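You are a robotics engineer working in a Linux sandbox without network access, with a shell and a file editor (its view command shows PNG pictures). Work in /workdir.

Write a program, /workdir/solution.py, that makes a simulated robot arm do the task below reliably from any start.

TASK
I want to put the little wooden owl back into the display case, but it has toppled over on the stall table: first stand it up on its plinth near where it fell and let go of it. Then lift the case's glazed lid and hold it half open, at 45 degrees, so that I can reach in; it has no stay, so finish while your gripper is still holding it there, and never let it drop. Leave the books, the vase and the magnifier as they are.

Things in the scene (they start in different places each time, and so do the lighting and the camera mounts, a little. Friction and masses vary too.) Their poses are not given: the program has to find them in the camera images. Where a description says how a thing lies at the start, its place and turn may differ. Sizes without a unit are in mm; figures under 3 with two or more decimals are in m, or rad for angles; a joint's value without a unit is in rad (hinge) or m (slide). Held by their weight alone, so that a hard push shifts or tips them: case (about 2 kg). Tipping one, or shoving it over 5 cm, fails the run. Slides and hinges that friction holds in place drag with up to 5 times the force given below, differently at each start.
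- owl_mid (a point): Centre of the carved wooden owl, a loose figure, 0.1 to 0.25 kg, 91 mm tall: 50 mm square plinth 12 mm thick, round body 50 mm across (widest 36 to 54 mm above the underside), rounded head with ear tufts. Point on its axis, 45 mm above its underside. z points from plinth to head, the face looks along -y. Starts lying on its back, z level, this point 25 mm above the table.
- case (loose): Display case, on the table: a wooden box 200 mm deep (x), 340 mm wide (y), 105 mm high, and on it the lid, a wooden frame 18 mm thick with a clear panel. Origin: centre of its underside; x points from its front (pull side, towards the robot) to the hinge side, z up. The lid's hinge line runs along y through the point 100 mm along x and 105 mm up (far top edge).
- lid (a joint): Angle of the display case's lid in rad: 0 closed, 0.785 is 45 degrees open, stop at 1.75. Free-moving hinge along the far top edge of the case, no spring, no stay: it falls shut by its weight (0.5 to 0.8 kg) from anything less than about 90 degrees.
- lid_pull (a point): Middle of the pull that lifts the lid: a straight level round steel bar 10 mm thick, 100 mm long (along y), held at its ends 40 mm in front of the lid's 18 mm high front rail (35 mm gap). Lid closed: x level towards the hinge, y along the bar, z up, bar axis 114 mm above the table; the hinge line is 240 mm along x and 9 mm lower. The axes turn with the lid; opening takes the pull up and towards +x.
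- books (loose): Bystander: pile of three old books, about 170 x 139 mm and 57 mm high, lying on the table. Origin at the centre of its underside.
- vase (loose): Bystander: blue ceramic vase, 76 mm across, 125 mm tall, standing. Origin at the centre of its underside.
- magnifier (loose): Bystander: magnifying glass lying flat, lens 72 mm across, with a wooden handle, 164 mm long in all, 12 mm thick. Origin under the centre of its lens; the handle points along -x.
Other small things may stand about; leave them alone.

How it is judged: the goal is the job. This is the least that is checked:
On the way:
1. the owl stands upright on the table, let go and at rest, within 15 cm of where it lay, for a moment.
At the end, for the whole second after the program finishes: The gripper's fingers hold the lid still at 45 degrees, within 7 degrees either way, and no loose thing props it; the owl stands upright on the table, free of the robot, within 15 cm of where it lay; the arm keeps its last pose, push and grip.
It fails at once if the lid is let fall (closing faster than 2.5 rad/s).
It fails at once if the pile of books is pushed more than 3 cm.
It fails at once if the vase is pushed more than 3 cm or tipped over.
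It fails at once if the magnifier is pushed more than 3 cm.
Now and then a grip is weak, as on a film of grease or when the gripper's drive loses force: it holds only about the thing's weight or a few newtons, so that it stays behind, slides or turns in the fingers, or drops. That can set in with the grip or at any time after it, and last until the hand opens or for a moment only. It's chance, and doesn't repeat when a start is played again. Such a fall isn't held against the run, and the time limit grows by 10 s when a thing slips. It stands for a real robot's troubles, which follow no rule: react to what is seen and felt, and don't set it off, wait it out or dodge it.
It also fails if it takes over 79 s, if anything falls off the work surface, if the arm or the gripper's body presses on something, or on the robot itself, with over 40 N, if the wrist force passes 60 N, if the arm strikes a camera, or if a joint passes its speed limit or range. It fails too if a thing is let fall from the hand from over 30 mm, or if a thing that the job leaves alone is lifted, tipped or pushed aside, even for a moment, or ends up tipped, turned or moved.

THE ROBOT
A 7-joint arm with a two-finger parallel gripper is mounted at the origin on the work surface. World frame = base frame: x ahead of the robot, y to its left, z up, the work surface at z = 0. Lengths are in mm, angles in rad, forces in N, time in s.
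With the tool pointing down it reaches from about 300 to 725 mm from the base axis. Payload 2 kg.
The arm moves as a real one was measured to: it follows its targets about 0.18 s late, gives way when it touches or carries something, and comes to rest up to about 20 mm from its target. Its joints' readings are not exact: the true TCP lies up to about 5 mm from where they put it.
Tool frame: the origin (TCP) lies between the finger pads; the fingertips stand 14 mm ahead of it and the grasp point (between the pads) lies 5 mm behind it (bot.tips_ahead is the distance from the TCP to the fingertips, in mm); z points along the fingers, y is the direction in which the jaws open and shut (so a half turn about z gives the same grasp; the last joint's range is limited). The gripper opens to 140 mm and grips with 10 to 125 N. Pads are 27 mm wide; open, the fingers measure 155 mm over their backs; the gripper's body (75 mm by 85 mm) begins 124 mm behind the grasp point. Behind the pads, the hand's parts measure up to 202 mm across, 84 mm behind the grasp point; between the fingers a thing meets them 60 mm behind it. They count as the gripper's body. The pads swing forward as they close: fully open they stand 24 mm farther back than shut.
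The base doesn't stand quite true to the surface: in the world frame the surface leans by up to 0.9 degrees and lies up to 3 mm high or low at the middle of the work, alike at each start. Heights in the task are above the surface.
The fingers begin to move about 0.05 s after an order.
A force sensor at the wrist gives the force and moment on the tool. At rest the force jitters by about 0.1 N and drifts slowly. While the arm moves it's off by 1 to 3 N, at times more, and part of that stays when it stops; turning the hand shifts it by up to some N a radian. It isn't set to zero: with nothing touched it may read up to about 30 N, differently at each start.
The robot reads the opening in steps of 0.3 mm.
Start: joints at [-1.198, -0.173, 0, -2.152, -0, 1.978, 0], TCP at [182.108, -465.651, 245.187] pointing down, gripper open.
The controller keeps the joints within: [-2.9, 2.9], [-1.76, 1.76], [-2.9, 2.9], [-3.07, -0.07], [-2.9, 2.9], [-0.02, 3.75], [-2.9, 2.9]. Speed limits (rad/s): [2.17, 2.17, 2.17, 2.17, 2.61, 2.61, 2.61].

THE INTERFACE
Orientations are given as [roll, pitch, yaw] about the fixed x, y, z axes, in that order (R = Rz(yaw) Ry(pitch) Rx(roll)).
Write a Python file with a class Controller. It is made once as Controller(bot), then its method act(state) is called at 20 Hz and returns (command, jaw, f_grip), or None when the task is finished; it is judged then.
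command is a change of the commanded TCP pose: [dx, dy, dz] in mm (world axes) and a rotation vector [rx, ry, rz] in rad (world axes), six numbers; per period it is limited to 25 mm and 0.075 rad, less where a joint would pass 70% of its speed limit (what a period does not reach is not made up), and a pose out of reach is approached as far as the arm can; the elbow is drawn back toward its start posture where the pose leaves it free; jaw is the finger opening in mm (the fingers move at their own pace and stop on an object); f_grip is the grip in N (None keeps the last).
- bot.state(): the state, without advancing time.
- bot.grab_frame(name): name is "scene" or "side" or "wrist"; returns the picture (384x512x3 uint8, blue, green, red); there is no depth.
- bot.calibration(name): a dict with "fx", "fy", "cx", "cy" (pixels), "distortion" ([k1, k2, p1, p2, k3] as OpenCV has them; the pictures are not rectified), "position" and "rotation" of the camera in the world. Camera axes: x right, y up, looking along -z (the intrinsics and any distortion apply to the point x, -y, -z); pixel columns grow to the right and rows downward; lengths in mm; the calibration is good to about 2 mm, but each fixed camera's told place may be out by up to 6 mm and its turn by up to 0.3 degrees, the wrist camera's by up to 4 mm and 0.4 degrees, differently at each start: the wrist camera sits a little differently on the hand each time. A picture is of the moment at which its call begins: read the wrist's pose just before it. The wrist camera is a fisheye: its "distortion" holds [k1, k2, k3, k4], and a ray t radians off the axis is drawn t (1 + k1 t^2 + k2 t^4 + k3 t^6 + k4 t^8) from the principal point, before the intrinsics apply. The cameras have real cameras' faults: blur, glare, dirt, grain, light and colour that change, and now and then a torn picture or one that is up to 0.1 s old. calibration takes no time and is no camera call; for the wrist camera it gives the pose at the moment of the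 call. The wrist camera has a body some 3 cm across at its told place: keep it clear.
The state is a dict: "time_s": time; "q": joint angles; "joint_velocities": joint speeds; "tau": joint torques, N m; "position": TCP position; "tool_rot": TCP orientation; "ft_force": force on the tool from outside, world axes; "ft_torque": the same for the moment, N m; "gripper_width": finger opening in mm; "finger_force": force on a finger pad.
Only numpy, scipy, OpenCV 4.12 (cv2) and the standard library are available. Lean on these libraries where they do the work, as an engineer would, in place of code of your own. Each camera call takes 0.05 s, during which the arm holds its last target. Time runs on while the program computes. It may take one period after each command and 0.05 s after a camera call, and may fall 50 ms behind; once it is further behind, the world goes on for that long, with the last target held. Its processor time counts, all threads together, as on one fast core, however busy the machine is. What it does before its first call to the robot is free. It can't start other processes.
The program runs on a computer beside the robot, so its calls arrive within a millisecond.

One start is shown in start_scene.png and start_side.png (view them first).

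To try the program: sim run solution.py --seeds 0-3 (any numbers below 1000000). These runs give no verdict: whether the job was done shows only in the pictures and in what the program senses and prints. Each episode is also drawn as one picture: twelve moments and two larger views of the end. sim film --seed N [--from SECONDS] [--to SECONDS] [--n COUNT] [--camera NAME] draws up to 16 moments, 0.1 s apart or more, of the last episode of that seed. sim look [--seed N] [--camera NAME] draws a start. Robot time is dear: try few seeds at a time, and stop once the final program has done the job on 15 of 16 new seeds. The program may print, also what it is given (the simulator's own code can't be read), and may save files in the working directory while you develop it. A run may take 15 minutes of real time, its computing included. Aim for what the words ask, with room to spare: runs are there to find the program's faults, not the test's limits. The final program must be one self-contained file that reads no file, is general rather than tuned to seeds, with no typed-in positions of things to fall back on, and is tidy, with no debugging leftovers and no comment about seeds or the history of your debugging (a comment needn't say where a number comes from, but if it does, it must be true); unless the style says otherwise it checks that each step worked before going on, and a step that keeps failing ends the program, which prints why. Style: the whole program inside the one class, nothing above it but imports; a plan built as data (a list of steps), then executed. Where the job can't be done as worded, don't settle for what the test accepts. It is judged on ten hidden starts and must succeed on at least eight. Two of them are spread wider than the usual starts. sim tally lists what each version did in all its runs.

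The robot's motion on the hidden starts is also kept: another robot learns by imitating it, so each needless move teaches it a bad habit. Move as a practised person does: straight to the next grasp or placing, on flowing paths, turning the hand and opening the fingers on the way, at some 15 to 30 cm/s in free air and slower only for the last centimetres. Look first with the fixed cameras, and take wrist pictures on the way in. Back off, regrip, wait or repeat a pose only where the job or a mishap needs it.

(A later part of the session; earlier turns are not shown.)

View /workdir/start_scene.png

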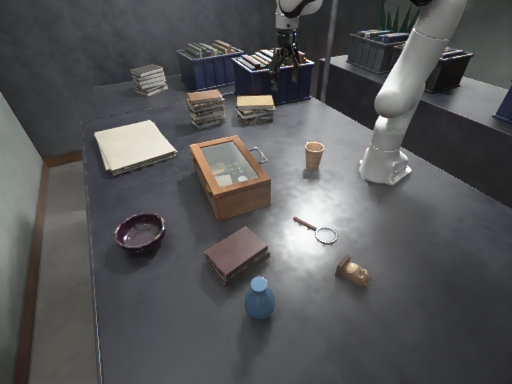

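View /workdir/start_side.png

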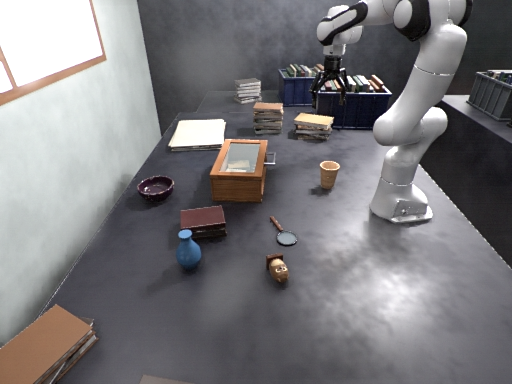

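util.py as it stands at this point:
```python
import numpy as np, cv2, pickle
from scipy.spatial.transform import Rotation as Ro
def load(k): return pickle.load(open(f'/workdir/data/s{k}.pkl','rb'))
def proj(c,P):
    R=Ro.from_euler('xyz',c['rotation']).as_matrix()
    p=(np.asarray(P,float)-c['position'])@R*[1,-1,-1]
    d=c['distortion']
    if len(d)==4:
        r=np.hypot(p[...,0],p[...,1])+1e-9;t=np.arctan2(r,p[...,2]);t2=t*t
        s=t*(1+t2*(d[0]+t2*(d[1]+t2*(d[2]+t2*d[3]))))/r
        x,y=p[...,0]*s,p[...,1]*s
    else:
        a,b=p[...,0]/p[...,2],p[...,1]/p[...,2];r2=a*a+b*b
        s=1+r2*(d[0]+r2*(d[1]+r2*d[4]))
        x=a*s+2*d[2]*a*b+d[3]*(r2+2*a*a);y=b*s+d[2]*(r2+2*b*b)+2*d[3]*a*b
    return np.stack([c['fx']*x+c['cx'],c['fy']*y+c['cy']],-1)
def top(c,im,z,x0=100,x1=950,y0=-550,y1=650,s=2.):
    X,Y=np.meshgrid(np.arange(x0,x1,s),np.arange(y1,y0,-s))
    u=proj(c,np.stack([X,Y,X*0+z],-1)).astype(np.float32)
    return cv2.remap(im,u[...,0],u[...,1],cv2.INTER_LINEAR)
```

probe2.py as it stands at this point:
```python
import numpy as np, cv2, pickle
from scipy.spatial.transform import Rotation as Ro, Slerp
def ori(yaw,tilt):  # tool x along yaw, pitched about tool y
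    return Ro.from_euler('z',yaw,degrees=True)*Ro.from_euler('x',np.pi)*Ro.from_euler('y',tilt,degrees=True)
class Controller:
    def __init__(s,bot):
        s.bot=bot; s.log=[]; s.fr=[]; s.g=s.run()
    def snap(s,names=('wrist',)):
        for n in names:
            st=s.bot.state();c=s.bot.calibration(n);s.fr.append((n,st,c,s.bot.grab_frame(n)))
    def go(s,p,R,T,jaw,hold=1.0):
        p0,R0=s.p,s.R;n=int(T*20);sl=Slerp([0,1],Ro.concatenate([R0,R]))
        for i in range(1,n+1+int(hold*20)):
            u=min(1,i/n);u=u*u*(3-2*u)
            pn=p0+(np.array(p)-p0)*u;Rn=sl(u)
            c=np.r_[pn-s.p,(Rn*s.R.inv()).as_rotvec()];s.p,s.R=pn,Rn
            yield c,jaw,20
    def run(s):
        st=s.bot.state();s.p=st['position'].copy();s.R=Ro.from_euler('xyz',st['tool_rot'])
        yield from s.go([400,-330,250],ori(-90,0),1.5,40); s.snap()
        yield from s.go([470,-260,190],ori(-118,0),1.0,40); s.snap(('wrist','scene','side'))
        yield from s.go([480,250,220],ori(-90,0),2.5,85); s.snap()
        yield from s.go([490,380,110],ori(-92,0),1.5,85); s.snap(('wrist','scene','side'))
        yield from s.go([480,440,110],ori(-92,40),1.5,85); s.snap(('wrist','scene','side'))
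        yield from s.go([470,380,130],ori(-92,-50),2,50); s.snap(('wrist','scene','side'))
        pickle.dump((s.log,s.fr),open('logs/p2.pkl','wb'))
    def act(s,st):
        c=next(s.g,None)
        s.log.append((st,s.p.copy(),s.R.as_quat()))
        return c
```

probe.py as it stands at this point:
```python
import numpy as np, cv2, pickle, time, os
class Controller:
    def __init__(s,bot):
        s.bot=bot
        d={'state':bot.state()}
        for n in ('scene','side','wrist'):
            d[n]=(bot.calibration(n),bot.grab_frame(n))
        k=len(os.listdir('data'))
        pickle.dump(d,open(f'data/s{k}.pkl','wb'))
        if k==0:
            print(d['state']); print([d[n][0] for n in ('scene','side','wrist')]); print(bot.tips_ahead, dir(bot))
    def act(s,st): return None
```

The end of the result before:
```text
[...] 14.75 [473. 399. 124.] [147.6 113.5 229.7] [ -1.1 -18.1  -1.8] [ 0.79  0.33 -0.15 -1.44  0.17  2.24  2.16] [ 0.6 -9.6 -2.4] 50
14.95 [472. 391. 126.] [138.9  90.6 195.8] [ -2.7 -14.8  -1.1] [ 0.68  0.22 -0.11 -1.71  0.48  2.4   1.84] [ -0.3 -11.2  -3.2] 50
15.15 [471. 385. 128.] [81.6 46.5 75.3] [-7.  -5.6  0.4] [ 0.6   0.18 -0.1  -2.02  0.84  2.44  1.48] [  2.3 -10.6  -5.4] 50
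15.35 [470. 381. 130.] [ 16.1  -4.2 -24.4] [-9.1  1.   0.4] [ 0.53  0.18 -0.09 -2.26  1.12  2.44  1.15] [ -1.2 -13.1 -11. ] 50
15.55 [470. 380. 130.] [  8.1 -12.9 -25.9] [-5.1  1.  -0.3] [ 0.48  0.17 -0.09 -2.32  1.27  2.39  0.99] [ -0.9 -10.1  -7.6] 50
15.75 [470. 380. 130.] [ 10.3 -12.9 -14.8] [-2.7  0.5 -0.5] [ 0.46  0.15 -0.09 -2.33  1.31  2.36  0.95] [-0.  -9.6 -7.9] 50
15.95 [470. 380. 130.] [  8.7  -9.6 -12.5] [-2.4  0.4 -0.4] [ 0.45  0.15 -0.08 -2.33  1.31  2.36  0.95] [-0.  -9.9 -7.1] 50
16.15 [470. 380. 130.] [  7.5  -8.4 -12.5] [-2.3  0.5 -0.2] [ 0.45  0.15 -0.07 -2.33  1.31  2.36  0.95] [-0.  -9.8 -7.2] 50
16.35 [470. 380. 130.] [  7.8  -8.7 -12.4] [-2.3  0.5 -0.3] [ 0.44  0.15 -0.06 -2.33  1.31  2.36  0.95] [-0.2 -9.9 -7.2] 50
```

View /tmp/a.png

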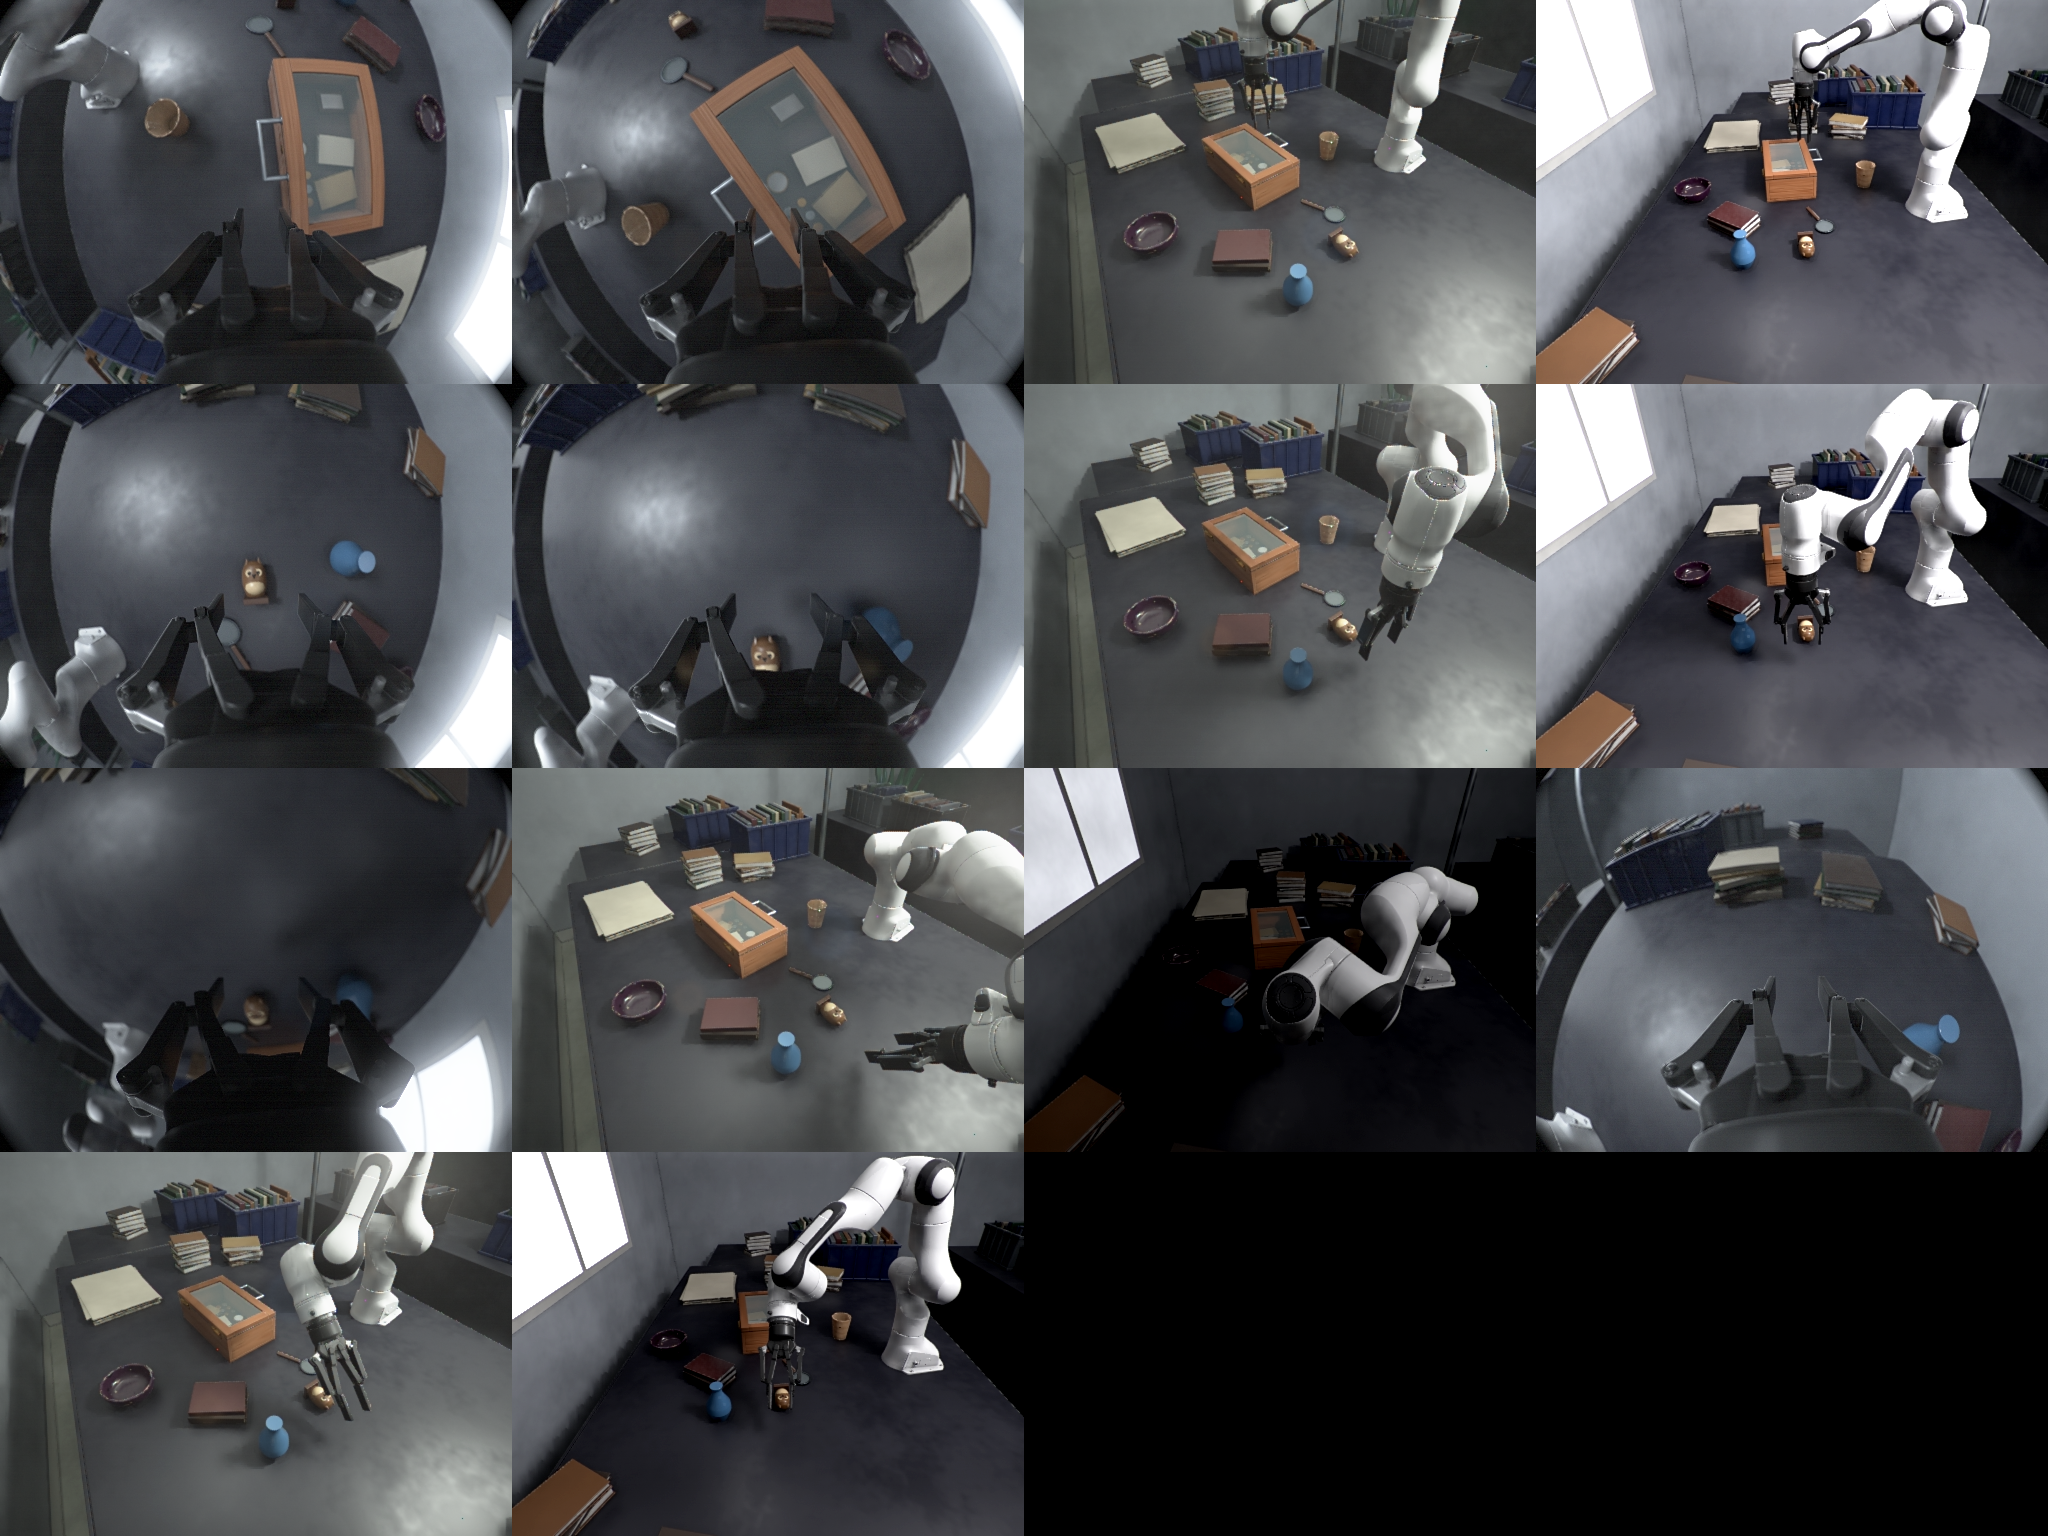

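```bash
cd /workdir; cat >> util.py <<'E'
np.set_printoptions(precision=2,suppress=True,linewidth=200)
DH=[(0,333,0),(0,0,-1),(0,316,1),(82.5,0,1),(-82.5,384,-1),(0,0,1),(88,0,1)]
def fk(q):
    T=np.eye(4)
    for (a,d,s),t in zip(DH,q):
        al=s*np.pi/2;ca,sa,c,s_=np.cos(al),np.sin(al),np.cos(t),np.sin(t)
        T=T@np.array([[c,-s_,0,a],[s_*ca,c*ca,-sa,-d*sa],[s_*sa,c*sa,ca,d*ca],[0,0,0,1]])
    return T
E
python3 -c "
from util import *
log,fr=pickle.load(open('logs/p2.pkl','rb'))
for st,p,q in log[::60]:
    T=fk(st['q']);print(T[:3,:3].T@(st['position']-T[:3,3]),(Ro.from_matrix(T[:3,:3]).inv()*Ro.from_euler('xyz',st['tool_rot'])).as_rotvec())
z=lambda im,x,y,r:cv2.resize(im[y-r:y+r,x-r:x+r],(500,500),interpolation=cv2.INTER_CUBIC)
a=[z(fr[4][3],256,197,32),z(fr[6][3],320,245,25),z(fr[7][3],270,246,25),z(fr[0][3],275,150,50)]
b=[z(fr[5][3],253,270,32),z(fr[8][3],256,240,32),z(fr[2][3],250,150,50),z(fr[1][3],230,210,60)]
cv2.imwrite('/tmp/a.png',np.vstack([np.hstack(a),np.hstack(b)]))
c=fr[4][2];t=top(c,fr[4][3],25,400,560,220,380,.25)
cv2.imwrite('/tmp/b.png',t);print(c['position'])
"; sed -i "s/k=len(os.listdir('data'))/k='x'+str(int(d['scene'][0]['position'][0]*1e4))/" probe.py; sim run probe.py --seeds 12-47 | tail -1; cd data; k=12; for f in sx*; do mv $f s$k.pkl; k=$((k+1)); done; ls | wc -l
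```

View /tmp/a.png

View /tmp/b.png

```text
[ -0.    -0.   336.87] [ 0. -0. -0.]
[ -0.    -0.   336.87] [ 0. -0. -0.]
[ -0.     0.   336.87] [-0. -0. -0.]
[ -0.     0.   336.87] [-0. -0.  0.]
[ -0.     0.   336.87] [-0. -0.  0.]
[ -0.     0.   336.87] [-0. -0.  0.]
[468.   315.72 427.8 ]
36 run
48
```

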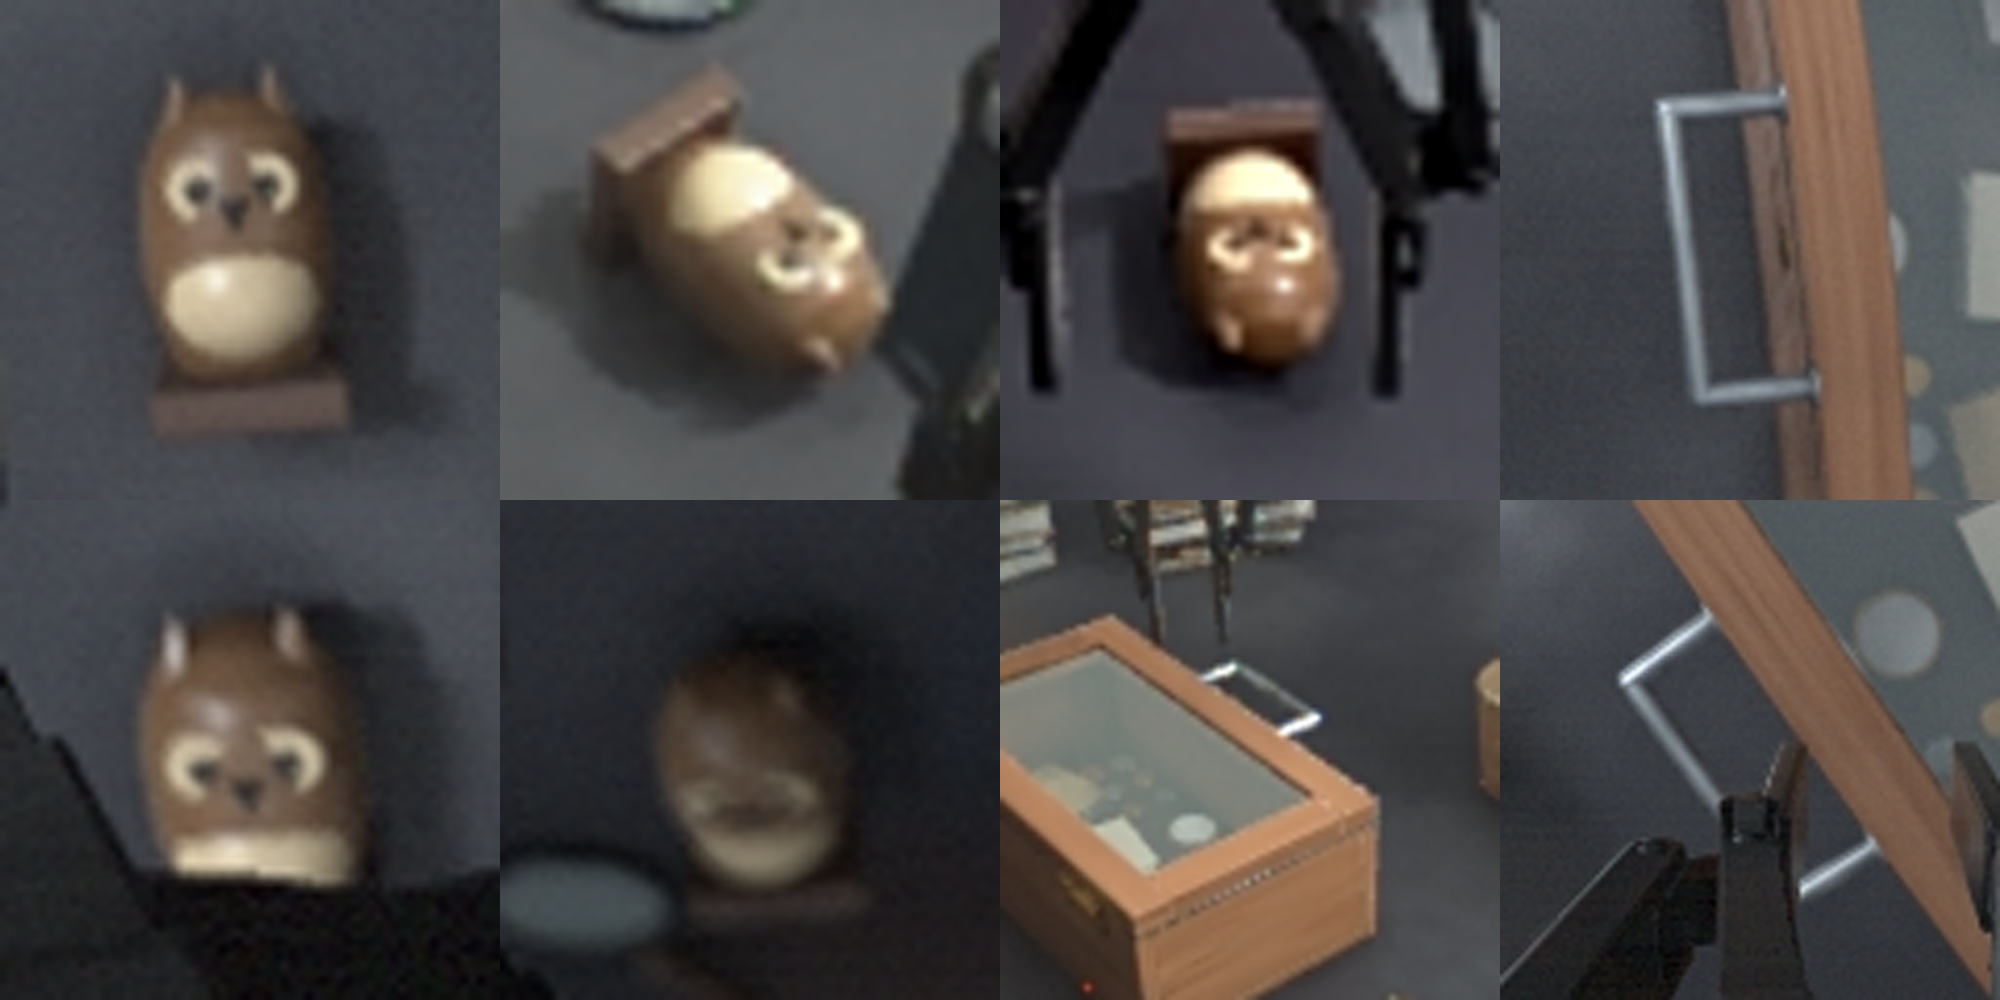

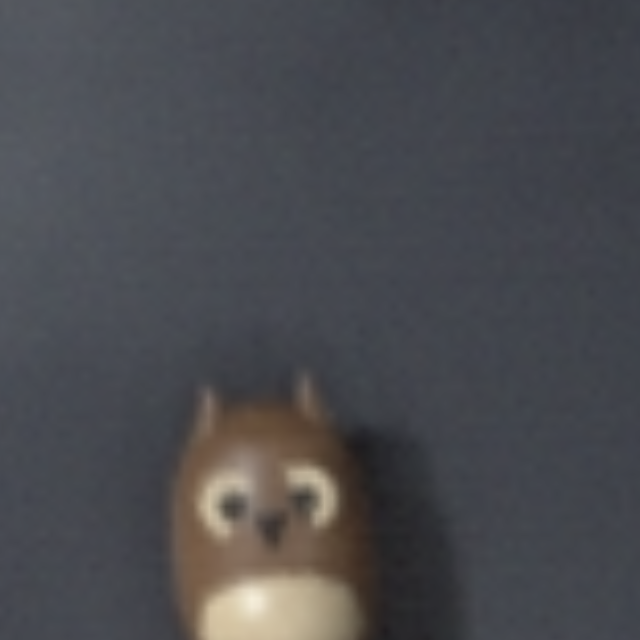

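```bash
cd /workdir; cat > feat.py <<'E'
from util import *
def feats(c,im):
    f=cv2.GaussianBlur(im.astype(np.float32),(0,0),0.8)
    X,Y=np.meshgrid(np.arange(150,900,25.),np.arange(-500,600,25.))
    u=proj(c,np.stack([X,Y,0*X],-1)).reshape(-1,2).round().astype(int)
    u=u[(u>=0).all(1)&(u<[512,384]).all(1)]
    s=f[u[:,1],u[:,0]]
    s=s[(s.max(1)<245)]
    g=np.median((s+2)/(s.mean(1,keepdims=True)+2),0); lev=np.median(s)
    w=f/g.astype(np.float32)
    tot=w.sum(2)+0.6*lev+6
    return np.dstack([(w[...,2]-w[...,1])/tot,(w[...,1]-w[...,0])/tot]),g,lev
if __name__=='__main__':
  for n in ('scene','side'):
    ims=[]
    for k in range(48):
        c,im=load(k)[n];F,g,lev=feats(c,im)
        v=np.dstack([-(F[...,0]+F[...,1])*1000,F[...,1]*2000,F[...,0]*1600]).clip(0,255).astype(np.uint8)
        ims.append(v[110:350,150:400] if n=='scene' else v[110:350,130:380])
    cv2.imwrite(f'/tmp/{n}.png',np.vstack([np.hstack(ims[i*8:i*8+8]) for i in range(6)]))
E
python3 feat.py; python3 -c "
from util import *
from scipy.optimize import minimize
log,fr=pickle.load(open('logs/p2.pkl','rb'))
t=np.array([l[0]['time_s'] for l in log]);y=np.array([l[0]['position'] for l in log]);c=np.array([l[1] for l in log])
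m=t<10.5
for tau in (.02,.05,.08,.11,.14,.18):
  for d in (0.03,.06,.09,.12,.15,.18):
    tt=np.arange(0,10.5,.005);cc=c[np.clip(np.searchsorted(t,tt-d,'right')-1,0,None)]
    from scipy.signal import lfilter
    a=np.exp(-.005/tau);p=lfilter([1-a],[1,-a],cc-cc[0],axis=0)+cc[0]
    e=y[m]-np.array([np.interp(t[m],tt,p[:,i]) for i in range(3)]).T
    print(round(float(np.sqrt((np.diff(e,axis=0)**2).mean())),2),round(float(e.std(0).mean()),2),end=' | ')
  print(tau)
"
```

View /tmp/scene.png

View /tmp/side.png

```text
1.39 11.48 | 1.13 9.21 | 1.01 8.08 | 0.8 6.27 | 0.76 4.64 | 0.52 3.8 | 0.02
1.17 9.6 | 0.96 7.72 | 0.8 6.31 | 0.64 4.83 | 0.52 3.61 | 0.44 3.27 | 0.05
0.98 7.89 | 0.79 6.18 | 0.64 4.86 | 0.52 3.73 | 0.46 3.33 | 0.48 3.88 | 0.08
0.82 6.34 | 0.66 4.85 | 0.54 3.82 | 0.47 3.39 | 0.5 4.01 | 0.59 5.14 | 0.11
0.7 5.05 | 0.57 3.93 | 0.51 3.53 | 0.52 4.01 | 0.61 5.24 | 0.73 6.62 | 0.14
0.61 4.06 | 0.56 3.86 | 0.58 4.47 | 0.65 5.64 | 0.78 7.15 | 0.92 8.65 | 0.18
```

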